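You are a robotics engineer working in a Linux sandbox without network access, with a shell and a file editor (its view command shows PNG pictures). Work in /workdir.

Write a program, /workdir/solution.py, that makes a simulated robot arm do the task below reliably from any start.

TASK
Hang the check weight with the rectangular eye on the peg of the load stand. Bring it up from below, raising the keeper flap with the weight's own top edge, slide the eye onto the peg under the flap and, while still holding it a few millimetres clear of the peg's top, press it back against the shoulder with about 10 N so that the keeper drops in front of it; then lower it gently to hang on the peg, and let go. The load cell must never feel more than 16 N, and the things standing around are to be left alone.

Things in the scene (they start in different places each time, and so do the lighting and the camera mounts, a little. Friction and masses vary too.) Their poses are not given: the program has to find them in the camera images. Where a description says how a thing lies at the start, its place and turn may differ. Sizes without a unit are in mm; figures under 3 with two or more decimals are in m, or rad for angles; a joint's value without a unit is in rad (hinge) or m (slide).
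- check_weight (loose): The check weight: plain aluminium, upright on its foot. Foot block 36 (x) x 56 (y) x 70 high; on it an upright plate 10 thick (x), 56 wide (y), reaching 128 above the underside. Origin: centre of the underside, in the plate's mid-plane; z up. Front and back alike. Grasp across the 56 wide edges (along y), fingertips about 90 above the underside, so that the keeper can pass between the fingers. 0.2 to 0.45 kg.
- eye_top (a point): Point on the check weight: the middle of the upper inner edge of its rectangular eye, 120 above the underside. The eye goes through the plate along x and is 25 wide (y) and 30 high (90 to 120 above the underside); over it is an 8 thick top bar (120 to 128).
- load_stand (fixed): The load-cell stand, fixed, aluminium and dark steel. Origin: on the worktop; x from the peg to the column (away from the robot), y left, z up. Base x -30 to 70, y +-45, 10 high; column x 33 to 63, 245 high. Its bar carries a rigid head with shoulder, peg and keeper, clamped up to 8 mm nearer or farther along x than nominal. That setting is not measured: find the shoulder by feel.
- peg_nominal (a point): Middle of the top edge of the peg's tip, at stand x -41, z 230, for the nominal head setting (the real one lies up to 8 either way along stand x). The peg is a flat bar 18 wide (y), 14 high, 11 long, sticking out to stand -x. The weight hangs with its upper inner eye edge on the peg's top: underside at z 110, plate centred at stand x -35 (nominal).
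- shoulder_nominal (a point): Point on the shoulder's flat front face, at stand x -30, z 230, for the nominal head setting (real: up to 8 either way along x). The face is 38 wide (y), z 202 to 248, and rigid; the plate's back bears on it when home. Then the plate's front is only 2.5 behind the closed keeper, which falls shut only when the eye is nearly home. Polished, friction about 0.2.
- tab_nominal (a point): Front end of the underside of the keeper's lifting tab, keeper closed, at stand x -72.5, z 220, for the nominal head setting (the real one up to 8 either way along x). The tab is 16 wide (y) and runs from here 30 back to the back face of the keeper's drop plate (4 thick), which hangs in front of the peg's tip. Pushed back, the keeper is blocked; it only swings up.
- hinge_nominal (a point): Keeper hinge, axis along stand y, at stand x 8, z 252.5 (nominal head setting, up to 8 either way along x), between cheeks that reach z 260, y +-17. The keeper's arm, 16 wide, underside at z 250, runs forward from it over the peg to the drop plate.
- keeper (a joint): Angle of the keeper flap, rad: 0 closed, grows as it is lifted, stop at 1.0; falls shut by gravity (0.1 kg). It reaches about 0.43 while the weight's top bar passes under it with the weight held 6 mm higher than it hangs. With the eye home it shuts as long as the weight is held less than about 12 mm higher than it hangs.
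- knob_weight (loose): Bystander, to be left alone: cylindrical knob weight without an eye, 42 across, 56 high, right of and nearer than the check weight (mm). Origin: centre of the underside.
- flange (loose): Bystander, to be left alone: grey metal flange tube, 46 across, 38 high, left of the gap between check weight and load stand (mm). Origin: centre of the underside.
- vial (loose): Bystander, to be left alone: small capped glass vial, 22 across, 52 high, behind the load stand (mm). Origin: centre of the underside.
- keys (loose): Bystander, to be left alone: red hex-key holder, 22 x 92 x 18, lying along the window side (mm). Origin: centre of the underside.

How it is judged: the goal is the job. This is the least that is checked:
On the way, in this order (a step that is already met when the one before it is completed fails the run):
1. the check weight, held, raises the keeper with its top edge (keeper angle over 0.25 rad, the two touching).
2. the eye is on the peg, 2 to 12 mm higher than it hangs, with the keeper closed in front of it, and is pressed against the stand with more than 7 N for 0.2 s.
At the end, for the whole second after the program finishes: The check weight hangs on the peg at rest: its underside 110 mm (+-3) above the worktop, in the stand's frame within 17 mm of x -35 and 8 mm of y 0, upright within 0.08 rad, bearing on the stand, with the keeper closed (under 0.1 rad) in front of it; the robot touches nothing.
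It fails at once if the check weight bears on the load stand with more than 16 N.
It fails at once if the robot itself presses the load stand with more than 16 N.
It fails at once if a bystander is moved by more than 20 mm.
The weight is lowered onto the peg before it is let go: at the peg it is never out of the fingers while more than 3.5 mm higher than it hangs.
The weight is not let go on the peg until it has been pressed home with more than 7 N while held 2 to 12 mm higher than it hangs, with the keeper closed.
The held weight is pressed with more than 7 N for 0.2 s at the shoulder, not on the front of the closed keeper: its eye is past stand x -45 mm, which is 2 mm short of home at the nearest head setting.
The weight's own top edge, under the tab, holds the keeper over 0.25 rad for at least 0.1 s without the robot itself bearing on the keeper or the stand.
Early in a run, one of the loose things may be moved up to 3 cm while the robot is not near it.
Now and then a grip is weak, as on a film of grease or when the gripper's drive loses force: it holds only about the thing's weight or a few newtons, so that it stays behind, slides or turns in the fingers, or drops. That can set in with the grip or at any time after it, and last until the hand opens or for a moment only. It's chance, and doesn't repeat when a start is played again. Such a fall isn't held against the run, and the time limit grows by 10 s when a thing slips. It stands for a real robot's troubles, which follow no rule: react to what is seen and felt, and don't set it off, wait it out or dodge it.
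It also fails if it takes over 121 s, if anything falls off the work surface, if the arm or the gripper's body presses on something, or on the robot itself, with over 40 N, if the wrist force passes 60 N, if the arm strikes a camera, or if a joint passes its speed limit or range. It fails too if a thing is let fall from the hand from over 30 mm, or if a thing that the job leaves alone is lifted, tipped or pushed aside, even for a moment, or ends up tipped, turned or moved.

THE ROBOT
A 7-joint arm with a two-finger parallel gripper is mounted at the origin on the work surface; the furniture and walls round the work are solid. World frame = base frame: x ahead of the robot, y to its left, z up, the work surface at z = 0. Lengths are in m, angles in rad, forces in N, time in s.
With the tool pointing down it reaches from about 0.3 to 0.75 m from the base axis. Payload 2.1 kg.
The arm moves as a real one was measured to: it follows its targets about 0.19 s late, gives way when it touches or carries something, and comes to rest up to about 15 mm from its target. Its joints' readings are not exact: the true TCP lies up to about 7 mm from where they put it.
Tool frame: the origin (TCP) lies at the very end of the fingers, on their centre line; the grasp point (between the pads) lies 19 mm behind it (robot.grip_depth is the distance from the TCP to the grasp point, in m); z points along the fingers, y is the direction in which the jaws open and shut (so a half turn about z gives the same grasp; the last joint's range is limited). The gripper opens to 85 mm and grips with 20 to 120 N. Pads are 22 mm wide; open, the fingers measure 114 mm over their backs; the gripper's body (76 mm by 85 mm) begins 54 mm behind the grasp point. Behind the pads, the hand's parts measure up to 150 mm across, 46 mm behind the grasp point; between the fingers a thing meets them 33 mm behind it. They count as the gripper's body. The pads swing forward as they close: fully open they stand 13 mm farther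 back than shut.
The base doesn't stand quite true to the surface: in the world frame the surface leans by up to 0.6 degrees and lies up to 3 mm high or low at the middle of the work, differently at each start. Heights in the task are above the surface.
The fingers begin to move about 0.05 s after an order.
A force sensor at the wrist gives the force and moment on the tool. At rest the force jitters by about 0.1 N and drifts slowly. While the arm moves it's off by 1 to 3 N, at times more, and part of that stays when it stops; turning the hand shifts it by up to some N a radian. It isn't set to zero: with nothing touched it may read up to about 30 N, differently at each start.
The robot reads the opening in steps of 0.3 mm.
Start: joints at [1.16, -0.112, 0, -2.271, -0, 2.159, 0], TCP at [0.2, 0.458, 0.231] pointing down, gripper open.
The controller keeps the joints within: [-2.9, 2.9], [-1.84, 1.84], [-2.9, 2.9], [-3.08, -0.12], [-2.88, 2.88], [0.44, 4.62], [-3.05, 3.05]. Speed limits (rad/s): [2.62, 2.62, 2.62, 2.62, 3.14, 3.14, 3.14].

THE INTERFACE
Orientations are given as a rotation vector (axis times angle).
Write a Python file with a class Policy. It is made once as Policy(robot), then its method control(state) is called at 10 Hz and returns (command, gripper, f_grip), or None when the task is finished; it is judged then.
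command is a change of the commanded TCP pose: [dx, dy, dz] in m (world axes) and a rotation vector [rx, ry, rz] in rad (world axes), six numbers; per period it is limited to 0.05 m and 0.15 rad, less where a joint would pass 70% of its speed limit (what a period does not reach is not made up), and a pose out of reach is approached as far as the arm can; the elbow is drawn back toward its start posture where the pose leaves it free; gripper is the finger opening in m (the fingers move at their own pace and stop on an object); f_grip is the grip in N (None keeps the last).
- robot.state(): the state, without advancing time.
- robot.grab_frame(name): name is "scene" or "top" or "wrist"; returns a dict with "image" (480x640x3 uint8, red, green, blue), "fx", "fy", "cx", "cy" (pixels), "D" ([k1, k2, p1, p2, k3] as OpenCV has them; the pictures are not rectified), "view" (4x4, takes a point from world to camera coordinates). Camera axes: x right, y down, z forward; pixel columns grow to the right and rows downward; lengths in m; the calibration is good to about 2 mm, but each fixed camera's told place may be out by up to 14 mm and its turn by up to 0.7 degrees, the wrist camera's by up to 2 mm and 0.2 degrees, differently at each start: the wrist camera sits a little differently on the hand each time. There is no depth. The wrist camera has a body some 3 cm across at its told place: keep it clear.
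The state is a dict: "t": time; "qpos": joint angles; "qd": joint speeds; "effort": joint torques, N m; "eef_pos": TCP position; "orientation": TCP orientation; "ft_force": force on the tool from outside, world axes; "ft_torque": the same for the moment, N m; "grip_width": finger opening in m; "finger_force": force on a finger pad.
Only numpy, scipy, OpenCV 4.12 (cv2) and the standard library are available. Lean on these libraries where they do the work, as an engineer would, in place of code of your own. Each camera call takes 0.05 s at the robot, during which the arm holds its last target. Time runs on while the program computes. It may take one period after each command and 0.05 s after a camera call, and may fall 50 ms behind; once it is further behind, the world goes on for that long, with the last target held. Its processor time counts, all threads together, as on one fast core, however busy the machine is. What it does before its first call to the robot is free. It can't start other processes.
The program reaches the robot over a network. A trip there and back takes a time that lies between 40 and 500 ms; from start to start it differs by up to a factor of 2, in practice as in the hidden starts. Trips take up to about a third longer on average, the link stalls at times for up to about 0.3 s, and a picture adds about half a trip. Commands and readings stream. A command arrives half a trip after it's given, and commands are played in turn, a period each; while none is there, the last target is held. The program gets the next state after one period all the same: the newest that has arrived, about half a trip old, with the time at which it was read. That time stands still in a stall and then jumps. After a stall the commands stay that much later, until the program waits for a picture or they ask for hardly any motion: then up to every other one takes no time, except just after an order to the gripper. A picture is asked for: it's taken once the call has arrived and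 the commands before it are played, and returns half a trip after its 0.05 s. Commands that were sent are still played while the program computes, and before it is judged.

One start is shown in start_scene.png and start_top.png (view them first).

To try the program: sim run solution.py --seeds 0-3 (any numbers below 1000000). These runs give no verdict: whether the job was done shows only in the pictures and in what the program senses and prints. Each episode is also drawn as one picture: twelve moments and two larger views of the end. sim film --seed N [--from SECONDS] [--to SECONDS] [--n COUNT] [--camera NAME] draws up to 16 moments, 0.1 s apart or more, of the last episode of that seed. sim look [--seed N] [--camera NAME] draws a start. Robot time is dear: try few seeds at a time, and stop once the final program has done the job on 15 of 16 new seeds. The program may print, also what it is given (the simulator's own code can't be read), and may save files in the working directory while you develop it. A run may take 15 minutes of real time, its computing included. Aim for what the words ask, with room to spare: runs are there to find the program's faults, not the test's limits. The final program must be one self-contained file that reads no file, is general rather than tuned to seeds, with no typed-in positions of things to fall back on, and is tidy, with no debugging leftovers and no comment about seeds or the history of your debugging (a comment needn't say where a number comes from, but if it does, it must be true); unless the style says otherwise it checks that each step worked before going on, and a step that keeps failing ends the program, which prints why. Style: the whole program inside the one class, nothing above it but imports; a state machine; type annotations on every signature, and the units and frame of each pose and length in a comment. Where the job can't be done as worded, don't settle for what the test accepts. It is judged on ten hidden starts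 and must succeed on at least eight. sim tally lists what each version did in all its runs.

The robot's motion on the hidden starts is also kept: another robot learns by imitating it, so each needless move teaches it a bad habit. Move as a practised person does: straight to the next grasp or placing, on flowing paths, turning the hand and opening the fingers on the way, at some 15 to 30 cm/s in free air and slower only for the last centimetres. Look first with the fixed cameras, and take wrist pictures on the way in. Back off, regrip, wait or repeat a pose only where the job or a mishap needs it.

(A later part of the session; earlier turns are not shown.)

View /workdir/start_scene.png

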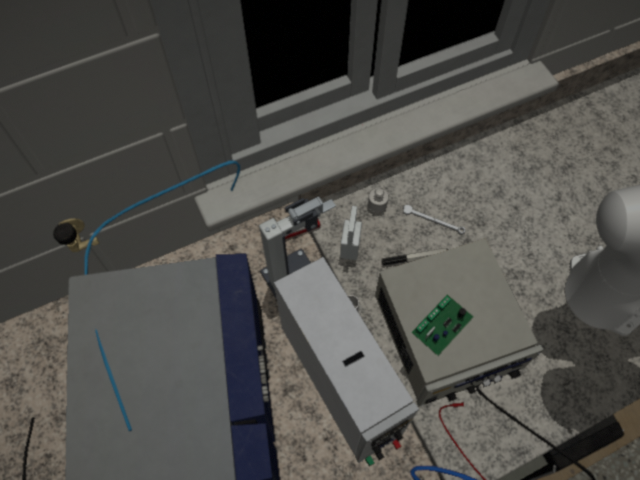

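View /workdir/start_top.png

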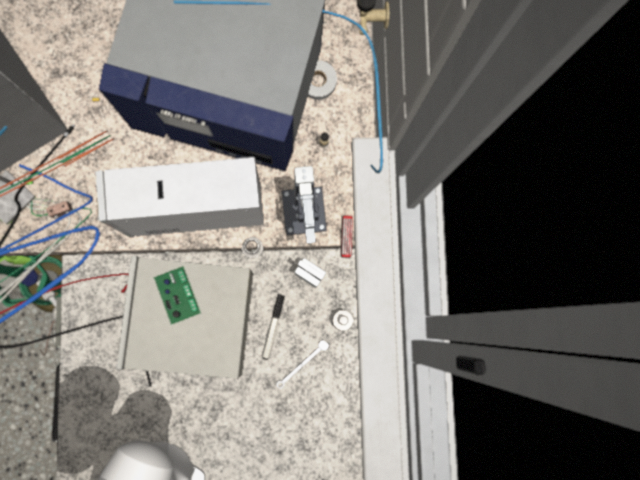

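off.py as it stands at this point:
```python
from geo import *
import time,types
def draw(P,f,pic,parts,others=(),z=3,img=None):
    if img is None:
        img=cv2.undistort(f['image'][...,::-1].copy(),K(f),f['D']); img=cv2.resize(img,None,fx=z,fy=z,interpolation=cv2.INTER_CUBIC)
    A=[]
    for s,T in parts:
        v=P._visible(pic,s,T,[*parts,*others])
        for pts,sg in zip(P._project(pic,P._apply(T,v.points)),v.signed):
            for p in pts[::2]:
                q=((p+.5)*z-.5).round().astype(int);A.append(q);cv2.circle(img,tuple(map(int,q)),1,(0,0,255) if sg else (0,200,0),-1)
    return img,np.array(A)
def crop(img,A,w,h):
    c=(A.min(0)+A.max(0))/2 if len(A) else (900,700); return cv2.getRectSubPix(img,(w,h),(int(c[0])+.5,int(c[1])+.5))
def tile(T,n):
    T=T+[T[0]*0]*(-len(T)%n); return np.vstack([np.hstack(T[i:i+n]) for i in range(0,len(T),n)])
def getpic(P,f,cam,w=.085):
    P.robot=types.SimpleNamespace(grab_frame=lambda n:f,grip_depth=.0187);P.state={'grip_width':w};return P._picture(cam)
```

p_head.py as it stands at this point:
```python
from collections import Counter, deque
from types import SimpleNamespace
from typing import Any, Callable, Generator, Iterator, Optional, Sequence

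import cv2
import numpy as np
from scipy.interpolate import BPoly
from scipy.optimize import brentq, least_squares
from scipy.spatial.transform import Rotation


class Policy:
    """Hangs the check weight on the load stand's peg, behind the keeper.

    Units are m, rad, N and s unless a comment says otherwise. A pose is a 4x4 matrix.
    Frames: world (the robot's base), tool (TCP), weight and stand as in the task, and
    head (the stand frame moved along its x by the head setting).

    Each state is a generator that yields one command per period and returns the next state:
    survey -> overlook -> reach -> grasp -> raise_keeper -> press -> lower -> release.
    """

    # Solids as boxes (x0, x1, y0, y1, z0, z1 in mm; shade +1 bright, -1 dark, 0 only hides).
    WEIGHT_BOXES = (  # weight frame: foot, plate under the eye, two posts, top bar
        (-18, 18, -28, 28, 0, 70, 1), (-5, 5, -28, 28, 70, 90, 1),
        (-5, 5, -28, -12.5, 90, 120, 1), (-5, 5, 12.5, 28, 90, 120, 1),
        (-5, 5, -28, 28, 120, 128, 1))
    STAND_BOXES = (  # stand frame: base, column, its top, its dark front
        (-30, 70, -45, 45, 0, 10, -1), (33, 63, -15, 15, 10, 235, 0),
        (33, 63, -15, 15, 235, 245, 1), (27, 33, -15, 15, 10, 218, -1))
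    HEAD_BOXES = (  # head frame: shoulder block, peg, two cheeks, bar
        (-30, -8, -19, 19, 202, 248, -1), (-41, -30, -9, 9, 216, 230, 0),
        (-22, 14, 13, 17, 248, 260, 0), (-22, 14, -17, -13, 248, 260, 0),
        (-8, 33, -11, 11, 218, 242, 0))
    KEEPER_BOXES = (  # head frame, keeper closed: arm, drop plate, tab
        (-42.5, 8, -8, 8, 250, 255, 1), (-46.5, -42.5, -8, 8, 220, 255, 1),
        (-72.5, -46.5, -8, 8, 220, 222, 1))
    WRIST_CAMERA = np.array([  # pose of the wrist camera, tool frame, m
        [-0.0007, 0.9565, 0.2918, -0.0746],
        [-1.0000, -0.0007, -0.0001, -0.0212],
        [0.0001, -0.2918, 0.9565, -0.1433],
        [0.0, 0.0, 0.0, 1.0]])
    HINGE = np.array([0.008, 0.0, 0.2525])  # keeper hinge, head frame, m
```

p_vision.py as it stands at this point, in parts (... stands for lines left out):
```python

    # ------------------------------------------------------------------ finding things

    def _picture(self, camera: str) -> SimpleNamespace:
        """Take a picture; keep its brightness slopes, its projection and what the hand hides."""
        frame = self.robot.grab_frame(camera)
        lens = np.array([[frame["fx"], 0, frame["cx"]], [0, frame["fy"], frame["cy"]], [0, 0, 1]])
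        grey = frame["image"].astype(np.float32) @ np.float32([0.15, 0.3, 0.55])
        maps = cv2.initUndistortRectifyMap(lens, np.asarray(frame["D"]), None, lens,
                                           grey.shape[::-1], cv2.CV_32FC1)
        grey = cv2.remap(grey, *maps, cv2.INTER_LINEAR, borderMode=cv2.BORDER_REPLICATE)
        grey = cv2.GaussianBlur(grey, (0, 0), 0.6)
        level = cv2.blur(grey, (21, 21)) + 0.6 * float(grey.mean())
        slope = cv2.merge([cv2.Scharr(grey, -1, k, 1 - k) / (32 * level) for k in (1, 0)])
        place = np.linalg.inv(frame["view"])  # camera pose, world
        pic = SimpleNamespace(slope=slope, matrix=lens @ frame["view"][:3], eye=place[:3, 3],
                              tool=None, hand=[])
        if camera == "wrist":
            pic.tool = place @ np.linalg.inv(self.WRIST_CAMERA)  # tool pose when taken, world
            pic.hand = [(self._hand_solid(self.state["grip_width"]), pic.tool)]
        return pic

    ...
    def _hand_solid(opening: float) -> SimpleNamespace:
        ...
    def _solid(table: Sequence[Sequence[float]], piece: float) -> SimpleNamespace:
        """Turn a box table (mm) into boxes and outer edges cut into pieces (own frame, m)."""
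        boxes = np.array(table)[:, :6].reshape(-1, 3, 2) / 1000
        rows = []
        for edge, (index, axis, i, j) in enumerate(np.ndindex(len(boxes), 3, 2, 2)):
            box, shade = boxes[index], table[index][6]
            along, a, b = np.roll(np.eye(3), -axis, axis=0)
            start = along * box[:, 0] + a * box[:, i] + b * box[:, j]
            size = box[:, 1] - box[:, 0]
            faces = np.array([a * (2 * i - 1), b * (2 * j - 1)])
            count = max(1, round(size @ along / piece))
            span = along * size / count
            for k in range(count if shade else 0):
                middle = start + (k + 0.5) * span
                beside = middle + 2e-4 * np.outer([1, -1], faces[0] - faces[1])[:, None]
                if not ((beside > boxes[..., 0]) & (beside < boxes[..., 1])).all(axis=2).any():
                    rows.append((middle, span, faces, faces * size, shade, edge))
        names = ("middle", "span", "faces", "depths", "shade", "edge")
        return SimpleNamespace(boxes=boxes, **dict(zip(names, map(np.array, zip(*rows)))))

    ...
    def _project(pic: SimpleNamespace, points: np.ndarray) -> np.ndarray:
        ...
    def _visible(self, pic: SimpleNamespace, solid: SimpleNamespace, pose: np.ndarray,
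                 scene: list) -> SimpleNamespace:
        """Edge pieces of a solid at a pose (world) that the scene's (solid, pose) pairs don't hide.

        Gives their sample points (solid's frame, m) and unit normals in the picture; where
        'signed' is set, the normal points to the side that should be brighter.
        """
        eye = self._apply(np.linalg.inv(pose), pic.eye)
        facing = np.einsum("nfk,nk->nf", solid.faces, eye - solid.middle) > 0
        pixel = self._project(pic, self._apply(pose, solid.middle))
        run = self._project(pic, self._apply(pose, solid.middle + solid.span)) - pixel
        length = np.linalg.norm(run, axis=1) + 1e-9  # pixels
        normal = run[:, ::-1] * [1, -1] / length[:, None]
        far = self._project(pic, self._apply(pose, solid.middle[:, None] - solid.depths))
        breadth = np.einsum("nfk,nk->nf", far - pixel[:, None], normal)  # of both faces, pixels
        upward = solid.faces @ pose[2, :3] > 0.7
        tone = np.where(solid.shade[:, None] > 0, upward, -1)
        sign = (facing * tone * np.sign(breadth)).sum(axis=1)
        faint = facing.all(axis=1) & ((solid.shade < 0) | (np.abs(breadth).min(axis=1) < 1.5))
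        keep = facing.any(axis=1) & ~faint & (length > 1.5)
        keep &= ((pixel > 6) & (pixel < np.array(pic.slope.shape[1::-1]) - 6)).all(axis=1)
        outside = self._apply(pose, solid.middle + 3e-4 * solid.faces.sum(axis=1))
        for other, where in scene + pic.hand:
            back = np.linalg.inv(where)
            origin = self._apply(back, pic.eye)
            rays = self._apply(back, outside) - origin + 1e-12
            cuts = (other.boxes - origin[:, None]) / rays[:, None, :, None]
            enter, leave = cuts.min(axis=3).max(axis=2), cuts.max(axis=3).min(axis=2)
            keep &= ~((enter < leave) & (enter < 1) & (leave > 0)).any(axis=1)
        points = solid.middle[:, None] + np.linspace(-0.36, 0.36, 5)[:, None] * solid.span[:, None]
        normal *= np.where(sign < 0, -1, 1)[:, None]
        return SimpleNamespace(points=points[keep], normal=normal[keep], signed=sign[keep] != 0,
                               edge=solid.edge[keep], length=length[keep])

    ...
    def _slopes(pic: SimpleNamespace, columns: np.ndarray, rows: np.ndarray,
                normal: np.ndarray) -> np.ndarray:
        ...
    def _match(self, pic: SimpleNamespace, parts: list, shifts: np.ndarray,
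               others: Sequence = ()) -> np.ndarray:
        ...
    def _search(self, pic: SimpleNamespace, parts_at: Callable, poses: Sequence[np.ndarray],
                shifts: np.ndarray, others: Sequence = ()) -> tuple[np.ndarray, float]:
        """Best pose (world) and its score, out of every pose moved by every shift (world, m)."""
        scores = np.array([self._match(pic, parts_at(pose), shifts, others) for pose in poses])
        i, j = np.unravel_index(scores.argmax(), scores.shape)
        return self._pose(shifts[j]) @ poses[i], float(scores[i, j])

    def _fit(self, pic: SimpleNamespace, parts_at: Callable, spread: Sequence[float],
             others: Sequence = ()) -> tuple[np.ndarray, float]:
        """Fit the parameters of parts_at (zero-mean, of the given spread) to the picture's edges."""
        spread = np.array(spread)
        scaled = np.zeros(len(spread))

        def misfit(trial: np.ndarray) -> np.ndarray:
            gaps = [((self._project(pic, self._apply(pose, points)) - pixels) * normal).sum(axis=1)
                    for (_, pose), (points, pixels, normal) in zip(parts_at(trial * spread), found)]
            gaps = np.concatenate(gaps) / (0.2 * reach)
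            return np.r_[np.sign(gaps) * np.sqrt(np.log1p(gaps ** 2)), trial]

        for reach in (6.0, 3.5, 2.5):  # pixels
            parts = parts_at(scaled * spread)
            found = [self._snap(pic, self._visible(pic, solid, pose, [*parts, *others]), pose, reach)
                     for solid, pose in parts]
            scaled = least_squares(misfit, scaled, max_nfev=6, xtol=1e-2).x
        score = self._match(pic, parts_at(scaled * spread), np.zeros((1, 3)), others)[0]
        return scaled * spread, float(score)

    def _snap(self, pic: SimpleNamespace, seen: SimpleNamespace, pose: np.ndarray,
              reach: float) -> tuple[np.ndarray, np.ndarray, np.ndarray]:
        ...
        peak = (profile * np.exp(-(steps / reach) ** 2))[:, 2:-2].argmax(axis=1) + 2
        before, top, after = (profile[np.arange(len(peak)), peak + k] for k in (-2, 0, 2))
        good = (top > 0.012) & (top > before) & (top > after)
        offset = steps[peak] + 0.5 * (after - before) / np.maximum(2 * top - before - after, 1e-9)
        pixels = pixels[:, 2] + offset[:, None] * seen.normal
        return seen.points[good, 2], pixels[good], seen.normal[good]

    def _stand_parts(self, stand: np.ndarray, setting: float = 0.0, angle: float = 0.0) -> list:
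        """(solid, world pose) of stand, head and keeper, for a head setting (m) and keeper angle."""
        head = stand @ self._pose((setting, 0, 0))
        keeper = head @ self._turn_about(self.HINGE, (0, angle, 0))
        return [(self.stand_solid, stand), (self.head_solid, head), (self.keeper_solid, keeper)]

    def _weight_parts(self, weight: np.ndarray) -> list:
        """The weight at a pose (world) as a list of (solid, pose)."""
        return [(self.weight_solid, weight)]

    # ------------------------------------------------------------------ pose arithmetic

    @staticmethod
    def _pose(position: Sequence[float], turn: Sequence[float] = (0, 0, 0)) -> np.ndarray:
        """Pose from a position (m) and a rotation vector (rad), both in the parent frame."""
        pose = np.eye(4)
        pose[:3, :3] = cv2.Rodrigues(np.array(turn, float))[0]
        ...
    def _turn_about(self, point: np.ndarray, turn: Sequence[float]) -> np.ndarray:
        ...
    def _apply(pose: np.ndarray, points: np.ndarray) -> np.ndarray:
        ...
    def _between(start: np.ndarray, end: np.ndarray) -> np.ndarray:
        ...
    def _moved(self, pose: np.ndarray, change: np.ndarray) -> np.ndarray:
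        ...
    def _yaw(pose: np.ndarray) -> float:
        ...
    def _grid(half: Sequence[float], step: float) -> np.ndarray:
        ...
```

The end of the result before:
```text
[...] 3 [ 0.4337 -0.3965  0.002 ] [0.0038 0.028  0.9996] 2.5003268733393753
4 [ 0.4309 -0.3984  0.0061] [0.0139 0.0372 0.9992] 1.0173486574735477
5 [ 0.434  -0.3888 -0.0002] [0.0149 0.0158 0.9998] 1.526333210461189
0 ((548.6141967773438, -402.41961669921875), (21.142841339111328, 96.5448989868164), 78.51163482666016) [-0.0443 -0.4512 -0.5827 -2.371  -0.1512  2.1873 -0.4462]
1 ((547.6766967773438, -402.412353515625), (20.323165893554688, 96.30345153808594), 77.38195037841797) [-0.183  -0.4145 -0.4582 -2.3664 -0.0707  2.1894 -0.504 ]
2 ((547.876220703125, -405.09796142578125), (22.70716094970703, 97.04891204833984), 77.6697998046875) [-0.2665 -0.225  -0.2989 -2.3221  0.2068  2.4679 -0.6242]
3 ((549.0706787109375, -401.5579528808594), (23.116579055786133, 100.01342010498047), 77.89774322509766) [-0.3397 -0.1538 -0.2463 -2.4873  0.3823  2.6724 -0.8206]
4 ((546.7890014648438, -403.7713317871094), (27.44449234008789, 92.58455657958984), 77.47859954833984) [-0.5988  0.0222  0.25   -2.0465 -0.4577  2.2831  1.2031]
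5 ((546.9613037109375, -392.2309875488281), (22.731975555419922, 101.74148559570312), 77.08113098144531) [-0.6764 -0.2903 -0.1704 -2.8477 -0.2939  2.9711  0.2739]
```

```bash
cd /workdir; cat > t.py <<'E'
from off import *
log,fr=pickle.load(open('data/e1.pkl','rb'))
r=lambda k,u,v:ray(fr[k],(639-u,479-v))
print('top front',*tri([r(2,264,237),r(4,417,345),r(1,263,107)]))
print('top back',*tri([r(4,220,311),]+[r(4,220,311.1)]) if 0 else '')
at=lambda o,d,z:o+d*(z-o[2])/d[2]
print(at(*r(4,220,311),.236),at(*r(4,417,345),.236),at(*r(2,264,237),.236))
for a in [(2,293,372),(3,284,315),(1,285,258)]: print(at(*r(*a),0))
T=[]
for fn in sorted(glob.glob('data/p*')):
    f=pickle.load(open(fn,'rb'))['top'];X,Y=np.meshgrid(np.linspace(.68,.44,480),np.linspace(-.18,-.38,400),indexing='ij')
    P=np.stack([X,Y,X*0+.236],-1).reshape(-1,3);uv=cv2.projectPoints(P,cv2.Rodrigues(f['view'][:3,:3])[0],f['view'][:3,3],K(f),f['D'])[0].reshape(480,400,2).astype('f4')
    T.append(cv2.remap(f['image'],uv,None,cv2.INTER_CUBIC)[...,::-1])
cv2.imwrite('pics/a.png',tile(T,5))
E
python3 t.py
```

View /workdir/pics/a.png

```text
top front [ 0.5218 -0.2308  0.2459] [0.0047, 0.002, 0.006]
top back
[ 0.6167 -0.2248  0.236 ] [ 0.5205 -0.2338  0.236 ] [ 0.5247 -0.2287  0.236 ]
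[ 0.5303 -0.2349  0.    ]
[ 0.5266 -0.231   0.    ]
[ 0.5258 -0.2313  0.    ]
```

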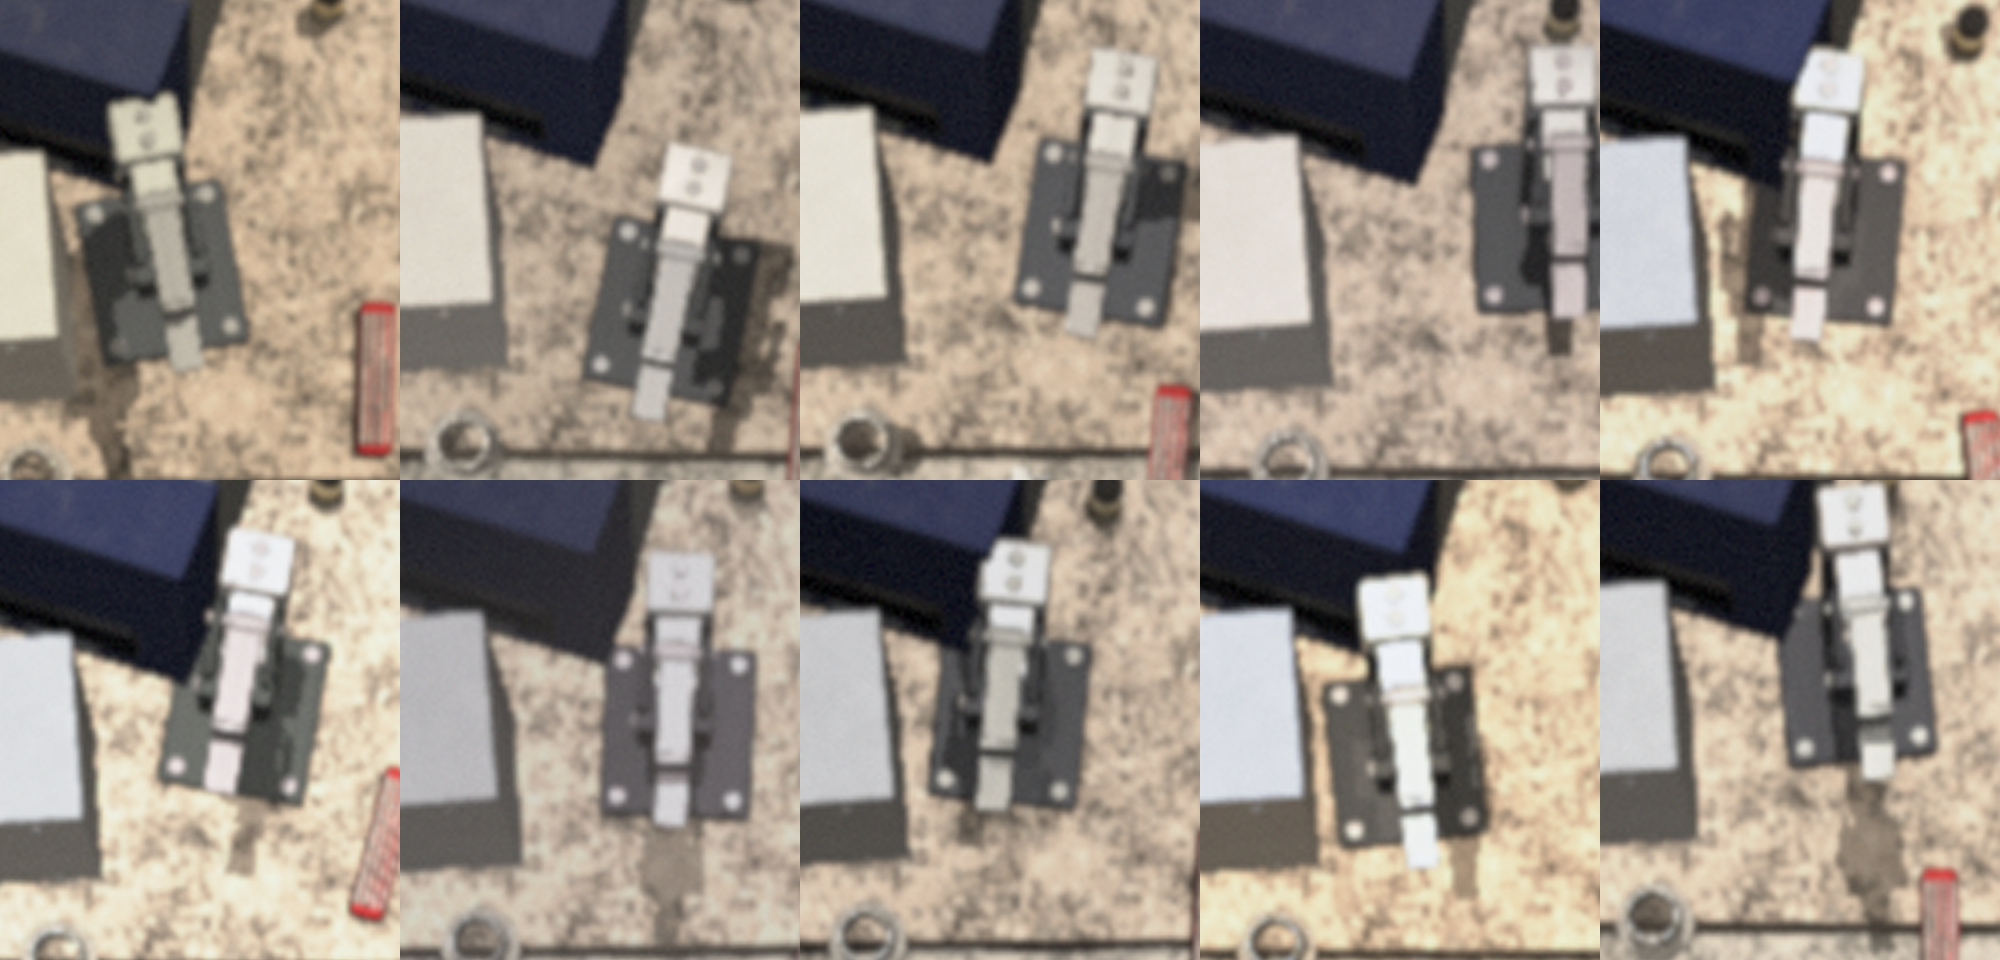

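```bash
cd /workdir; python3 - <<'E'
h=open('p_head.py').read();s=open('p_vision.py').read()
h=h.replace("from scipy.interpolate import BPoly\n","from scipy.interpolate import make_interp_spline\nfrom scipy.ndimage import uniform_filter1d\n").replace("Any, Callable, Generator, Iterator,","Any, Callable, Generator,").replace("brentq, ","")
h=h.replace("(-41, -30, -9, 9, 216, 230, 0)","(-41, -30, -9, 9, 216, 230, 1)").replace("220, 222, 1","220, 222.5, 1").replace("(27, 33, -15","(30, 33, -15")
a=s.index("                beside = middle");b=s.index('        names = (')
s=s[:a]+'''                beside = (middle + 2e-4 * np.array([[1, -1], [-1, 1], [1, 1]]) @ faces)[:, None]
                filled = ((beside > boxes[..., 0]) & (beside < boxes[..., 1])).all(axis=2).any(axis=1)
                if not filled.any():  # an outer edge
                    rows.append((middle, span, faces, -faces[::-1] * size, shade, edge))
                elif filled[2] and filled.sum() == 2:  # an inner corner with another box
                    pair = np.where(filled[:2, None], -faces, faces)
                    rows.append((middle, span, pair, pair[::-1] * 0.01, shade, edge))
'''+s[b:]
s=s.replace('"depths"','"extents"').replace("- solid.depths","+ solid.extents").replace("boxes and outer edges","boxes and edges")
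s=s.replace('''spread: Sequence[float],
             others: Sequence = ()) -> tuple[np.ndarray, float]:
        """Fit''','''spread: Sequence[float],
             others: Sequence = (), start: Sequence[float] = (0,)) -> tuple[np.ndarray, float]:
        """Fit''').replace("scaled = np.zeros(len(spread))","scaled = np.array(start) / spread")
body='''    TAB = np.array([-0.0725, 0.0, 0.220])  # front of the closed tab's underside, head frame, m
    HANGING = np.array([-0.035, 0.0, 0.110])  # origin of the hanging weight, head frame, m
    UNDER_TAB = -0.064  # x of the plate while it raises the keeper, head frame, m
    CLEARANCE = 0.007  # how much higher than it hangs the weight is slid on, m
    GRIP_POINT = np.array([0.0, 0.0, 0.110])  # where the grasp point goes, weight frame, m
    EYE_TOP = np.array([0.0, 0.0, 0.120])  # weight frame, m
    TOP_EDGES = np.array([[-0.005, 0.0, 0.128], [0.005, 0.0, 0.128]])  # weight frame, m
    WIDTH = 0.056  # of the weight between the pads, m
    OPEN, AJAR, SHUT = 0.085, 0.070, 0.040  # finger orders, m
    GRIP, FIRM_GRIP = 45.0, 120.0  # N
    TILT = 0.22  # the hand leans back so that the raised keeper clears its palm, rad
    PRESS = 10.0  # N
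    FOUND = 0.3  # least match score of a thing that counts as seen
    TRIES = 3  # failures of one step that end the program

    # The arm: modified DH rows (a in m, d in m, alpha in quarter turns), and how it gives way.
    LINKS = ((0, 0.333, 0), (0, 0, -1), (0, 0.316, 1), (0.0825, 0, 1), (-0.0825, 0.384, -1),
             (0, 0, 1), (0.088, 0.107, 1))
    JOINT_STIFFNESS = np.diag([40.0, 30, 50, 25, 35, 25, 10])  # N m/rad
    TOOL_STIFFNESS = np.diag([400.0, 400, 400, 15, 15, 15])  # N/m and N m/rad
    FRICTION = np.array([0.4, 0.75, 0.45, 0.65, 0.7, 0.7, 0.22])  # part made up for, N m
    PERIOD = 0.1  # s

    def __init__(self, robot: Any) -> None:
        cv2.setNumThreads(1)
        self.robot = robot
        self.weight_solid = self._solid(self.WEIGHT_BOXES, 0.008)
        self.stand_solid = self._solid(self.STAND_BOXES, 0.016)
        self.head_solid = self._solid(self.HEAD_BOXES, 0.004)
        self.keeper_solid = self._solid(self.KEEPER_BOXES, 0.004)
        self.state: dict = {}
        self.tool = np.eye(4)  # measured tool pose, world
        self.goal = np.eye(4)  # where the tool should be now, world
        self.sent = np.eye(4)  # commanded tool pose, world
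        self.trail: deque = deque(maxlen=8)  # the latest goals, world
        self.trim = np.zeros(6)  # learnt command offset, world axes, m and rad
        self.drag = np.zeros(7)  # direction in which each joint is being driven, -1 to 1
        self.push = np.zeros(3)  # force the tool should exert, world axes, N
        self.forces: deque = deque(maxlen=3)  # the latest wrist forces, world axes, N
        self.tare = np.zeros(3)  # wrist force that counts as no contact, world axes, N
        self.opening, self.grip = self.OPEN, self.GRIP
        self.weight = np.eye(4)  # pose of the weight where it stands, world
        self.held = np.eye(4)  # pose of the held weight, tool frame
        self.head = np.eye(4)  # pose of the head frame, world
        self.setting = 0.0  # head setting along stand x, m
        self.failures: Counter = Counter()
        self.machine = self._run()

    def control(self, state: dict) -> Optional[tuple[np.ndarray, float, float]]:
        """Advance the state machine by one period."""
        self.state = state
        self.tool = self._pose(state["eef_pos"], state["orientation"])
        self.forces.append(np.array(state["ft_force"]))
        command = next(self.machine, None)
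        return None if command is None else (command, self.opening, self.grip)

    # ------------------------------------------------------------------ state machine

    def _run(self) -> Generator[np.ndarray, None, None]:
        """Run one state after another until one of them names no successor."""
        states = {"survey": self._survey, "overlook": self._overlook, "reach": self._reach,
                  "grasp": self._grasp, "raise_keeper": self._raise_keeper, "align": self._align,
                  "press": self._press, "lower": self._lower, "release": self._release,
                  "set_down": self._set_down, "find_again": self._find_again}
        name = "survey"
        while name:
            name = yield from states[name]()

    def _retry(self, why: str, then: Optional[str]) -> Optional[str]:
        """Count a failed check; give the state that mends it, or None if it keeps failing."""
        self.failures[why] += 1
        if then is None or self.failures[why] >= self.TRIES:
            print(f"Stopping: {why}.")
            return None
        print(f"Going to '{then}': {why}.")
        return then

    def _survey(self) -> Generator[np.ndarray, None, Optional[str]]:
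        """Find the stand anywhere within reach, with the top camera."""
        self.goal = self.sent = self.tool
        pic = self._picture("top")
        rough = [self._search(pic, self._stand_parts,
                              [self._pose((0.58 * np.cos(bearing), 0.58 * np.sin(bearing), 0),
                                          (0, 0, yaw))], self._grid((0.14, 0.14, 0), 0.005))
                 for bearing in np.arange(-1.2, 1.3, 0.4) for yaw in (-0.16, 0, 0.16)]
        fine = [self._search(pic, self._stand_parts, self._turned(pose, 0.16, 0.04),
                             self._grid((0.008, 0.008, 0), 0.001))
                for pose, _ in sorted(rough, key=lambda found: found[1])[-4:]]
        self.head, score = max(fine, key=lambda found: found[1])
        yield self._follow(self.goal)
        if score < self.FOUND:
            return self._retry("the top camera doesn't show the stand", "survey")
        self.weight = self._pose(self.head[:3, 3] - (0.2, 0, 0))
        self.weight, _ = self._search(pic, self._weight_parts, self._turned(self.weight, 1.5, 0.17),
                                      self._grid((0.12, 0.11, 0), 0.003))
        return "overlook"

    def _overlook(self) -> Generator[np.ndarray, None, Optional[str]]:
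        """Swing in above the weight and locate it and the stand with the wrist camera."""
        self.opening = self.OPEN
        above = self._pose(self.head[:3, 3] + (-0.185, 0.01, 0.36)) @ self._hand_turn(0.0, 0.17)
        yield from self._move([(pose, 0.3) for pose in self._swing(above)], ramp=0.7)
        pic = self._picture("wrist")
        if not self._locate_stand(pic):
            return self._retry("the wrist camera doesn't show the stand", "overlook")
        if not (self._locate_weight(pic, self.weight, 0.06, 0.45)
                or self._locate_weight(pic, self.head @ self._pose((-0.18, 0, 0)), 0.15, 1.5)):
            return self._retry("no upright check weight is to be seen", "overlook")
        return "reach"

    def _reach(self) -> Generator[np.ndarray, None, Optional[str]]:
        """Come down to just above the weight, turning the hand on the way."""
        self.opening = self.OPEN
        _, before = self._grasp_poses()
        height = self.goal[2, 3] - before[2, 3]  # m
        entry = before @ self._pose((0, 0, -np.clip(0.4 * height, 0.0, 0.08)))
        if not (yield from self._move([(entry, 0.22), (before, 0.15)], self._bumped)):
            return self._retry("the hand met something on its way to the weight", "overlook")
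        return "grasp"

    def _grasp(self) -> Generator[np.ndarray, None, Optional[str]]:
        """Locate the weight from close by, take it by the plate's edges and see how it is held."""
        if not self._locate_weight(self._picture("wrist"), self.weight, 0.04, 0.3):
            return self._retry("the weight isn't where it was seen", "overlook")
        grasp, before = self._grasp_poses()
        aside = (np.linalg.inv(before) @ self.goal)[:2, 3]  # off the way in, tool frame, m
        legs = [(before, 0.1)] if np.linalg.norm(aside) > 0.01 else []
        if not (yield from self._move([*legs, (grasp, 0.08)], self._bumped)):
            return self._retry("the fingers met something above the grasp", "reach")
        yield from self._settle(0.002)
        self.opening, self.grip = self.SHUT, self.GRIP
        yield from self._wait(lambda: self.state["grip_width"] < self.WIDTH + 0.004, 2.0)
        pic = self._picture("wrist")
        self.held = np.linalg.inv(grasp) @ self.weight
        yield self._follow(self.goal)
        if abs(self.state["grip_width"] - self.WIDTH) > 0.004 or np.isinf(self._locate_held(pic)):
            return self._retry("the fingers didn't close on the plate's edges", "find_again")
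        self.weight = pic.tool @ self.held
        return "raise_keeper"

    def _raise_keeper(self) -> Generator[np.ndarray, None, Optional[str]]:
        """Carry the weight in under the tab and up, so that its top edge lifts the keeper."""
        self.push = np.array([0.0, 0.0, 3.2])
        lifted, clear, before, under = self._carry_poses()
        legs = [(lifted, 0.1), (clear, 0.18), (before, 0.18), (under, 0.06),
                (self._holding(self.UNDER_TAB, 0.0, self.CLEARANCE), 0.04)]
        yield from self._move(legs, self._lost)
        yield from self._settle(0.003)
        if self._lost():
            return self._retry("the weight slid out of the fingers", "find_again")
        return "align"

    def _align(self) -> Generator[np.ndarray, None, Optional[str]]:
        """See eye and head in one picture, check grip and keeper, and line the eye up."""
        pic = self._picture("wrist")
        slip = self._locate_held(pic, self._head_parts(self.head, pic.tool @ self.held))
        yield self._follow(self.goal)
        if self._lost():
            return self._retry("the weight slid out of the fingers", "find_again")
        if slip > 0.002:
            return self._retry("the weight moved in the fingers", "set_down")
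        if not self._locate_raised_keeper(pic):
            return self._retry("the keeper isn't lying on the weight's top edge", "set_down")
        ready = self._holding(self.HANGING[0] - 0.017, 0.0, self.CLEARANCE)
        self.tare = self.forces[-1]
        yield from self._move([(ready, 0.025)], self._lost, ramp=0.2)
        yield from self._wait(lambda: self._lost() or self._lined_up(), 3.0)
        if self._lost():
            return self._retry("the weight slid out of the fingers", "find_again")
        return "press"

    def _press(self) -> Generator[np.ndarray, None, Optional[str]]:
        """Slide the eye on until the shoulder is felt, press, and see that the keeper has dropped."""
        along = self.head[:3, 0]  # world
        pressed = yield from self._feel_home()
        short = -self._eye_offset()[0]  # of the shoulder as it was seen, m
        if self._lost():
            return self._retry("the weight left the fingers at the peg", "find_again")
        if short > 0.0065:
            self.push -= along * (self.push @ along)
            back = self._holding(self.UNDER_TAB, 0.0, self.CLEARANCE)
            yield from self._move([(back, 0.04)], blocked=[along])
            yield from self._settle(0.003)
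            return self._retry("the eye caught on the peg's tip", "align")
        pic = self._picture("wrist")
        slip = self._locate_held(pic, self._head_parts(self.head))
        closed = self._locate_closed_keeper(pic)
        yield self._follow(self.goal, [along])
        if slip > 0.002:
            self.grip = self.FIRM_GRIP
        if not pressed:
            return self._retry("the press didn't reach its force", "press")
        if not closed:
            return self._retry("the keeper didn't drop in front of the weight", "press")
        if not 0.003 < self._eye_offset()[2] < 0.011:
            return self._retry("the eye wasn't a few millimetres clear of the peg", "press")
        return "lower"

    def _lower(self) -> Generator[np.ndarray, None, Optional[str]]:
        """Ease off the press and lower the weight along the shoulder until the peg carries it."""
        along, up = self.head[:3, 0], self.head[:3, 2]  # world
        easing = along * (self.push @ along) / 5
        for _ in range(5):
            self.push -= easing
            yield self._follow(self.goal, [along])
        down = self._pose(-up * self._eye_offset()[2]) @ self.goal
        yield from self._move([(down, 0.012)], ramp=0.2, blocked=[along])
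        heights: deque = deque(maxlen=3)  # of the eye over the peg, m
        for _ in range(40):
            heights.append(self._eye_offset()[2])
            borne = self._force() @ up
            if borne > 1.8 and heights[-1] < 0.003 and heights[0] - heights[-1] < 0.0003:
                return "release"
            self.push -= up * (0.5 if borne < 1.8 else 0.1)
            yield self._follow(self.goal, [along, up])
        return self._retry("the peg doesn't take the weight", None)

    def _release(self) -> Generator[np.ndarray, None, Optional[str]]:
        """Let go, draw the hand off and see that the weight hangs behind the keeper."""
        self.opening = self.AJAR
        self.push = np.zeros(3)
        yield from self._wait(lambda: self.state["grip_width"] > self.WIDTH + 0.005, 2.0)
        if self.state["grip_width"] < self.WIDTH + 0.005:
            return self._retry("the fingers don't open", "release")
        off, away = (self.goal @ self._pose((0, 0, -back)) for back in (0.035, 0.08))
        yield from self._move([(off, 0.08), (away, 0.15)])
        pic = self._picture("wrist")
        parts = self._hung_parts
        _, score = self._search(pic, parts, [self.head], self._grid((0.004, 0.004, 0.003), 0.001))
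        if score < self.FOUND:
            return self._retry("the weight isn't seen hanging behind the keeper", None)
        print("The weight hangs on the peg behind the keeper.")
        return None

    def _set_down(self) -> Generator[np.ndarray, None, Optional[str]]:
        """Take the weight back to where it stood and open the hand, to grip it afresh."""
        lifted, clear, before, under = self._carry_poses()
        standing = self.weight @ np.linalg.inv(self.held)
        legs = [(under, 0.05), (before, 0.08), (clear, 0.12), (lifted, 0.1), (standing, 0.04)]
        if not (yield from self._move(legs, self._lost)):
            return "find_again"
        self.push = np.zeros(3)
        yield from self._settle(0.002)
        self.opening = self.OPEN
        yield from self._wait(lambda: self.state["grip_width"] > self.AJAR, 2.0)
        return "grasp"

    def _find_again(self) -> Generator[np.ndarray, None, Optional[str]]:
        """Open the empty hand and look for the weight below it."""
        self.opening = self.OPEN
        self.push = np.zeros(3)
        yield from self._wait(lambda: self.state["grip_width"] > self.OPEN - 0.005, 2.0)
        if self._locate_weight(self._picture("wrist"), self.weight, 0.06, 1.5):
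            return "reach"
        return "overlook"

    # ------------------------------------------------------------------ poses of the job

    def _hand_turn(self, yaw: float, tilt: float) -> np.ndarray:
        """Tool orientation with the fingers pointing down and, by the tilt, along the yaw (rad)."""
        turn = Rotation.from_euler("ZYX", (yaw, -tilt, np.pi))
        return self._pose((0, 0, 0), turn.as_rotvec())

    def _grasp_poses(self) -> tuple[np.ndarray, np.ndarray]:
        """Tool poses (world) at the grasp and just before it.

        The hand leans little toward the window on its right, and away from the keeper's tab
        where the weight stands close to it.
        """
        if not -1.8 < self._yaw(self.weight) < 1.45:
            self.weight = self.weight @ self._pose((0, 0, 0), (0, 0, np.pi))
        relative = np.linalg.inv(self.head) @ self.weight  # head frame
        cos, sin = relative[:2, 0]
        overlap = relative[0, 3] + np.hypot(0.045 * cos, 0.075 * sin) + 0.012 - self.TAB[0]  # m
        lean = np.clip(overlap / 0.1, 0.0, 0.6)
        tilt = max(self.TILT * (1 - 0.6 * max(0.0, self.weight[1, 0])), lean * cos)
        grip = self.weight @ self._pose(self.GRIP_POINT) @ self._hand_turn(0.0, tilt)
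        grasp = grip @ self._pose((0, 0, self.robot.grip_depth))
        return grasp, grasp @ self._pose((0, 0, -0.05), (-lean * sin, 0, 0))

    def _holding(self, x: float, y: float, rise: float) -> np.ndarray:
        """Tool pose (world) with the weight at x, y (head frame, m), higher than it hangs by rise."""
        return self.head @ self._pose((x, y, self.HANGING[2] + rise)) @ np.linalg.inv(self.held)

    def _carry_poses(self) -> list[np.ndarray]:
        """Tool poses (world): weight off the worktop, over the bystanders, before and under the tab.

        The way in keeps a little to the right, clear of the instrument beside the stand.
        """
        standing = self.weight @ np.linalg.inv(self.held)
        x = (np.linalg.inv(self.head) @ self.weight)[0, 3]  # head frame, m
        before = self._holding(np.clip(x, -0.11, -0.068), -0.012, -0.028)
        lifted = self._pose((0, 0, 0.025)) @ standing
        onward = self._between(lifted, before)
        clear = self._moved(lifted, onward * (0.15, 0.3, 0.85, 0.5, 0.5, 0.5))
        return [lifted, clear, before, self._holding(-0.068, -0.007, -0.028)]

    def _swing(self, end: np.ndarray) -> list[np.ndarray]:
        """Tool poses (world) on an arc round the base to the end pose, gaining height early."""
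        start = self.goal
        change = self._between(start, end)
        radii = [np.hypot(*pose[:2, 3]) for pose in (start, end)]  # from the base axis, m
        poses = []
        for share in np.linspace(0.125, 1, 8):
            pose = self._moved(start, share * change)
            pose[:2, 3] *= 0.5 + 0.5 * np.interp(share, (0, 1), radii) / np.hypot(*pose[:2, 3])
            pose[2, 3] += change[2] * share * (1 - share)
            poses.append(pose)
        return poses

    def _eye_offset(self) -> np.ndarray:
        """Where the held weight's eye is, from its hanging place (head frame, m)."""
        eye = self._apply(np.linalg.inv(self.head) @ self.tool @ self.held, self.EYE_TOP)
        return eye - self.HANGING - self.EYE_TOP

    def _lined_up(self) -> bool:
        """Whether the eye is in line with the peg."""
        _, side, rise = self._eye_offset()
        return abs(side) < 0.001 and abs(rise - self.CLEARANCE) < 0.002

    # ------------------------------------------------------------------ moving and feeling

    def _force(self) -> np.ndarray:
        """Contact force on the tool, world axes, N."""
        return np.mean(self.forces, axis=0) - self.tare

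    def _bumped(self) -> bool:
        """Whether the wrist force has just jumped."""
        return bool(np.linalg.norm(self.forces[-1] - self.forces[0]) > 9.0)

    def _lost(self) -> bool:
        """Whether the fingers have closed on nothing."""
        return self.state["grip_width"] < self.WIDTH - 0.005

    def _feel_home(self) -> Generator[np.ndarray, None, bool]:
        """Advance along the peg and build up the press; tell whether it was held."""
        along = self.head[:3, 0]  # world
        home = self._holding(self.HANGING[0], 0.0, self.CLEARANCE)
        yield from self._move([(home, 0.02)], self._lost, ramp=0.2, blocked=[along])
        steady = 0  # periods at the wanted force
        for _ in range(70):
            force, depth = -self._force() @ along, self._eye_offset()[0]
            if self._lost() or depth > 0.007 or (depth < -0.0065 and force > 4.0):
                break
            steady = steady + 1 if abs(force - self.PRESS) < 1.3 else 0
            if steady >= 3:
                return True
            self.push += along * np.clip(0.08 * (self.PRESS - force), -0.6, 0.6)
            yield self._follow(self.goal, [along])
        self.push -= along * (self.push @ along)
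        yield self._follow(self.goal, [along])
        return False

    def _move(self, legs: Sequence[tuple[np.ndarray, float]],
              stop: Optional[Callable[[], bool]] = None, ramp: float = 0.4,
              blocked: Sequence[np.ndarray] = ()) -> Generator[np.ndarray, None, bool]:
        """Flow through (tool pose in world, speed in m/s) legs; False if stopped on the way.

        Start, corners and end are rounded over the ramp time (s).
        """
        start = self.goal
        knots = np.array([np.zeros(6)] + [self._between(start, pose) for pose, _ in legs])
        shift, turn = np.linalg.norm(np.diff(knots, axis=0).reshape(-1, 2, 3), axis=2).T
        spans = np.maximum(shift / [speed for _, speed in legs], turn / 1.1) + 1e-3  # s
        times = np.r_[0, np.cumsum(spans)]
        window = round(ramp / self.PERIOD)
        ticks = self.PERIOD * np.arange(np.ceil(times[-1] / self.PERIOD) + window)
        path = make_interp_spline(times, knots, k=1)(np.minimum(ticks, times[-1]))
        path = uniform_filter1d(path, window, axis=0, mode="nearest", origin=(window - 1) // 2)
        for change in path[1:]:
            if stop and stop():
                return False
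            yield self._follow(self._moved(start, change), blocked)
        return True

    def _wait(self, done: Callable[[], bool], limit: float) -> Generator[np.ndarray, None, None]:
        """Hold the goal until a condition is met, at most for the limit (s)."""
        for _ in range(round(limit / self.PERIOD)):
            if done():
                return
            yield self._follow(self.goal)

    def _settle(self, tolerance: float) -> Generator[np.ndarray, None, None]:
        """Let the tool come within a tolerance (m) of its goal."""
        yield from self._wait(
            lambda: np.linalg.norm(self.goal[:3, 3] - self.tool[:3, 3]) < tolerance, 2.0)

    def _follow(self, goal: np.ndarray, blocked: Sequence[np.ndarray] = ()) -> np.ndarray:
        """Command that takes the tool to a goal (world) in spite of the arm's give and friction.

        Along blocked directions (world) the tool may be in contact, so errors there are left.
        """
        step = self._between(self.goal, goal)
        self.goal = goal
        self.trail.append(goal)
        # The readings lag, so the error is taken from the nearest of the goals now due.
        due = np.array([self._between(self.tool, self.trail[k]) for k in (0, 2, 4)])
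        errors = np.linspace(due[:-1], due[1:], 40).reshape(-1, 6)
        for direction in blocked:
            errors[:, :3] -= np.outer(errors[:, :3] @ direction, direction)
        error = errors[np.linalg.norm(errors * (1, 1, 1, 0.1, 0.1, 0.1), axis=1).argmin()]
        limit = np.repeat((0.005, 0.02), 3)
        error = np.clip(error, -limit, limit)
        pace = np.linalg.norm((due[2] - due[0])[:3]) / (4 * self.PERIOD)  # m/s
        self.trim += np.repeat((0.09, 0.05), 3) * error / (1 + pace / 0.1)
        self.trim = np.clip(self.trim, -3 * limit, 3 * limit)

        jacobian = self._jacobian()
        inverse = np.linalg.pinv(jacobian)
        elbow = (np.eye(7) - inverse @ jacobian) @ self.state["qd"] * self.PERIOD  # self-motion, rad
        self.drag = np.clip(self.drag + (inverse @ (step + 0.1 * error) + elbow) / 0.002, -1, 1)
        stiffness = self.JOINT_STIFFNESS + jacobian.T @ self.TOOL_STIFFNESS @ jacobian
        torque = self.FRICTION * self.drag + jacobian[:3].T @ self.push
        target = self._moved(goal, self.trim + jacobian @ np.linalg.solve(stiffness, torque))
        command = self._between(self.sent, target)
        self.sent = target
        return command

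    def _jacobian(self) -> np.ndarray:
        """Tool motion (world axes; m and rad) per rad of each joint."""
        link, columns = np.eye(4), []
        for (a, d, quarters), angle in zip(self.LINKS, self.state["qpos"]):
            link = (link @ self._pose((a, 0, 0), (quarters * np.pi / 2, 0, 0))
                    @ self._pose((0, 0, d), (0, 0, angle)))
            columns.append(np.r_[np.cross(link[:3, 2], self.tool[:3, 3] - link[:3, 3]), link[:3, 2]])
        return np.array(columns).T

    # ------------------------------------------------------------------ locating things

    def _locate_stand(self, pic: SimpleNamespace) -> bool:
        """Update the head's pose and setting from a picture of the whole stand."""
        base, _ = self._search(pic, lambda pose: self._stand_parts(pose)[:1],
                               self._turned(self.head, 0.05, 0.05),
                               self._grid((0.045, 0.045, 0), 0.002))
        head, _ = self._search(pic, lambda pose: self._stand_parts(pose)[1:], [base],
                               self._grid((0.024, 0.012, 0), 0.001))
        ahead, aside, _ = (np.linalg.inv(base) @ head)[:3, 3]  # stand frame, m
        level = self._pose((*base[:2, 3], 0), (0, 0, self._yaw(base)))

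        def parts(p: np.ndarray) -> list:
            return self._stand_parts(level @ self._pose(p[:3], p[3:6]), p[6])

        fitted, score = self._fit(pic, parts, (0.01, 0.01, 0.004, 0.012, 0.008, 0.05, 0.006),
                                  start=(0, 0, base[2, 3], -aside / self.TAB[2], 0, 0, ahead))
        if score > self.FOUND:
            self.head, self.setting = parts(fitted)[1][1], fitted[6]
        return score > self.FOUND

    def _locate_weight(self, pic: SimpleNamespace, guess: np.ndarray, shift: float,
                       turn: float) -> bool:
        """Update the standing weight's pose, within a shift (m) and turn (rad) of a guess (world)."""
        rough, _ = self._search(pic, self._weight_parts, self._turned(guess, turn, 0.15),
                                self._grid((shift, shift, 0), 0.0025))
        rough, _ = self._search(pic, self._weight_parts, self._turned(rough, 0.1, 0.05),
                                self._grid((0.006, 0.006, 0.009), 0.0015))

        def parts(p: np.ndarray) -> list:
            return self._weight_parts(self._pose(rough[:3, 3] + p[:3], (*p[3:5], 0))
                                      @ self._pose((0, 0, 0), (0, 0, self._yaw(rough) + p[5])))

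        fitted, score = self._fit(pic, parts, (0.005, 0.005, 0.004, 0.012, 0.012, 0.1))
        if score > self.FOUND:
            self.weight = parts(fitted)[0][1]
        return score > self.FOUND

    def _locate_held(self, pic: SimpleNamespace, others: Sequence = ()) -> float:
        """Update the weight's pose in the hand; give how far it has moved (m), inf if not seen."""
        expected = pic.tool @ self.held
        swung = [expected @ self._turn_about(self.GRIP_POINT, (0, pitch, 0))
                 for pitch in np.linspace(-0.15, 0.15, 7)]
        shifts = (self._grid((0.012, 0, 0.018), 0.001) - (0, 0, 0.012)) @ expected[:3, :3].T
        rough, _ = self._search(pic, self._weight_parts, swung, shifts, others)

        def parts(p: np.ndarray) -> list:
            return self._weight_parts(
                rough @ self._pose(p[:3]) @ self._turn_about(self.GRIP_POINT, p[3:]))

        fitted, score = self._fit(pic, parts, (0.003, 0.003, 0.003, 0.005, 0.03, 0.005), others)
        if score < self.FOUND:
            return np.inf
        weight = parts(fitted)[0][1]
        self.held = np.linalg.inv(pic.tool) @ weight
        marks = np.array([self.EYE_TOP, 0.5 * self.EYE_TOP])  # weight frame, m
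        return float(np.linalg.norm(self._apply(weight - expected, marks), axis=1).max())

    def _locate_raised_keeper(self, pic: SimpleNamespace) -> bool:
        """Update the head's place from the keeper lying on the held weight, if it does."""
        weight = pic.tool @ self.held
        others = self._weight_parts(weight)
        rough, _ = self._search(pic, lambda pose: self._head_parts(pose, weight), [self.head],
                                self._grid((0.008, 0.008, 0), 0.0005), others)

        def parts(p: np.ndarray) -> list:
            return self._head_parts(self._pose(p) @ self.head, weight)

        fitted, score = self._fit(pic, parts, (0.003, 0.003, 0.001), others,
                                  rough[:3, 3] - self.head[:3, 3])
        head = parts(fitted)[0][1]
        raised = score > 0.7 * self.FOUND and self._keeper_angle(head, weight) > 0.25
        if raised:
            self.head = head
        return raised

    def _locate_closed_keeper(self, pic: SimpleNamespace) -> bool:
        """Update the head's place from the keeper closed before the weight at home, if it is."""
        weight = pic.tool @ self.held
        others = self._weight_parts(weight)
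        depth = self._apply(np.linalg.inv(self.head) @ weight, self.EYE_TOP)[0] - self.HANGING[0]
        felt = self.head @ self._pose((depth, 0, 0))
        rough, _ = self._search(pic, self._head_parts, [felt],
                                self._grid((0, 0.004, 0.008), 0.0005) @ felt[:3, :3].T, others)
        fitted, score = self._fit(pic, lambda p: self._head_parts(rough @ self._pose(p)),
                                  (0.0002, 0.002, 0.002), others)
        if score > 0.7 * self.FOUND:
            self.head = rough @ self._pose(fitted)
        return score > 0.7 * self.FOUND

    def _keeper_angle(self, head: np.ndarray, weight: np.ndarray) -> float:
        """Angle (rad) at which the tab lies on the weight's top, both poses in world."""
        x, _, z = (self.HINGE - self._apply(np.linalg.inv(head) @ weight, self.TOP_EDGES)).T
        drop = np.minimum((self.HINGE[2] - self.TAB[2]) / np.hypot(x, z), 1.0)
        return max(0.0, float(np.max(np.arcsin(drop) - np.arctan2(z, x))))

    def _head_parts(self, head: np.ndarray, lifter: Optional[np.ndarray] = None) -> list:
        """(solid, world pose) of head and keeper, closed or lying on a weight (poses in world)."""
        angle = 0.0 if lifter is None else self._keeper_angle(head, lifter)
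        return [(self.head_solid, head),
                (self.keeper_solid, head @ self._turn_about(self.HINGE, (0, angle, 0)))]

    def _stand_parts(self, stand: np.ndarray, setting: float = 0.0) -> list:
        """(solid, world pose) of stand, head and closed keeper, for a head setting (m)."""
        return [(self.stand_solid, stand), *self._head_parts(stand @ self._pose((setting, 0, 0)))]

    def _weight_parts(self, weight: np.ndarray) -> list:
        """(solid, world pose) of the weight."""
        return [(self.weight_solid, weight)]

    def _hung_parts(self, head: np.ndarray) -> list:
        """(solid, world pose) of head, closed keeper and the weight hanging behind it."""
        return self._head_parts(head) + self._weight_parts(head @ self._pose(self.HANGING))
'''
a=s.index("    def _stand_parts");b=s.index("    # ------------------------------------------------------------------ pose arith")
s=s[:a]+s[b:]
s=s.replace("finding things","matching edges").replace('''        frame = self.robot.grab_frame(camera)
''','''        frame = self.robot.grab_frame(camera)
        self.trail.extend([self.goal] * 5)  # the commands under way have now been played
''')
s+='''
    def _turned(self, pose: np.ndarray, half: float, step: float) -> list[np.ndarray]:
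        """A pose (world) turned about its own z in steps, up to half either way (rad)."""
        return [pose @ self._pose((0, 0, 0), turn) for turn in self._grid((0, 0, half), step)]
'''
open('solution.py','w').write(h+body+s)
E
cat > wrap.txt <<'E'

import pickle, time, os
Base=Policy
class Rob:
    def __init__(s,r,o): s.r=r;s.o=o;s.grip_depth=r.grip_depth
    def state(s): return s.r.state()
    def grab_frame(s,n):
        f=s.r.grab_frame(n);o=s.o
        o.F.append(dict(f,cam=n,phase=o.ph,k=len(o.L),st=o.state,head=o.head.copy(),held=o.held.copy(),weight=o.weight.copy(),fits=[]));return f
class Policy(Base):
    def __init__(s,r):
        s.F=[];s.L=[];s.ph='';np.set_printoptions(precision=1,suppress=True,linewidth=200)
        super().__init__(Rob(r,s))
        for n in 'survey overlook reach grasp raise_keeper align press lower release set_down find_again stand_up withdraw'.split():
            if hasattr(s,'_'+n): setattr(s,'_'+n,s.wrap(n,getattr(s,'_'+n)))
        s.out=[]
    def wrap(s,n,f):
        def g():
            s.ph=n;s.sc=[];r=yield from f()
            x=f" eye{s._eye_offset()*1e3} F{s._force()@s.head[:3,:3]}" if n in('raise_keeper','align','press','lower') else ''
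            s.out.append(f"{n}@{s.state['t']:.1f}{s.sc or ''}{x}");return r
        return g
    def _fit(s,pic,parts_at,spread,others=(),start=(0,)):
        x,sc=super()._fit(pic,parts_at,spread,others,start);s.sc.append(round(sc,2))
        nm=lambda ps:[([k for k,v in vars(s).items() if v is a][0],T) for a,T in ps]
        s.F[-1]['fits'].append((nm(parts_at(x)),nm(others),sc));return x,sc
    def _locate_held(s,*a):
        r=super()._locate_held(*a);s.sc.append(f'slip{r*1e3:.1f}');return r
    def control(s,st):
        c=super().control(st)
        s.L.append(dict(st=st,ph=s.ph,goal=s.goal,sent=s.sent,tool=s.tool,trim=s.trim.copy(),drag=s.drag.copy(),push=s.push.copy(),eye=s._eye_offset(),F=(st['ft_force']-s.tare)@s.head[:3,:3]))
        if c is None:
            name='%04d'%(int(abs(s.F[0]['view'][0,3])*1e7)%10000)
            print(name,'head',s.head[:3,3]*1e3,round(s._yaw(s.head),2),'set %.1f'%(s.setting*1e3),'W',s.weight[:3,3]*1e3,round(s._yaw(s.weight),2));print(' | '.join(s.out))
            pickle.dump((s.L,s.F),open(f'data/r{name}.pkl','wb'))
        return c
E
cat > go.sh <<'E'
cat solution.py wrap.txt > dev.py; sim run dev.py --seeds $1
E
cat > show.py <<'E'
from off import *
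import sys
from solution import Policy
P=Policy(None);L,F=pickle.load(open(f'data/r{sys.argv[1]}.pkl','rb'));T=[]
for f in F:
    if f['cam']!='wrist': continue
    pic=getpic(P,f,'wrist',f['st']['grip_width']);img,A=draw(P,f,pic,[],z=2)
    for ps,os,sc in f['fits']:
        g=lambda ps:[(getattr(P,n),X) for n,X in ps]
        img,A=draw(P,f,pic,g(ps),g(os),z=2,img=img)
    img=np.ascontiguousarray(img[::-1,::-1][40:,400:1060]);cv2.putText(img,f"{f['phase']} {f['st']['t']:.1f}",(10,30),0,1,(0,255,255),2);T.append(img)
cv2.imwrite('pics/a.png',tile(T,3 if len(T)<7 else 5))
if len(sys.argv)>2:
  for l in L[::int(sys.argv[4])]:
    if float(sys.argv[2])<=l['st']['t']<=float(sys.argv[3]):
        f=lambda a,p=1:' '.join(f'{x:5.{p}f}' for x in a)
        print(f"{l['st']['t']:5.1f} {l['ph'][:5]} e",f(P._between(l['goal'],l['tool'])*1e3),'|eye',f(l['eye']*1e3),'|F',f(l['F']),'|p',f(l['push'][::2]),'|t',f(l['trim'][:3]*1e3),'|',''.join('-0+'[int(round(d))+1] for d in l['drag']),f"{l['st']['grip_width']*1e3:.1f} {l['st']['finger_force']:.0f}")
E
sh go.sh 1
```

```text
seed 1: ran (16.89 s, 0.44 s of it while the program computed)
  peaks (forces smoothed over 0.04 s; joint_speed as a share of its limit): {'wrist_N': 25.53, 'joint_speed': 0.46}
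  printed:
    Going to 'overlook': the weight isn't where it was seen.
    Going to 'overlook': the weight isn't where it was seen.
    Stopping: the weight isn't where it was seen.
    5993 head [ 589.5 -287.9   -5.6] 0.2 set 9.0 W [ 434.  -387.8  -19.8] 0.88
    survey@0.7 | overlook@3.9[0.51, 0.55] | reach@6.2 | grasp@6.2[0.14] | overlook@8.2[0.53, 0.54] | reach@10.5 | grasp@10.5[0.09] | overlook@12.7[0.53, 0.54] | reach@15.0 | grasp@15.0[0.13]
seed 1 drawn, picture: /workdir/pics/film_12_1.png
1 run
```

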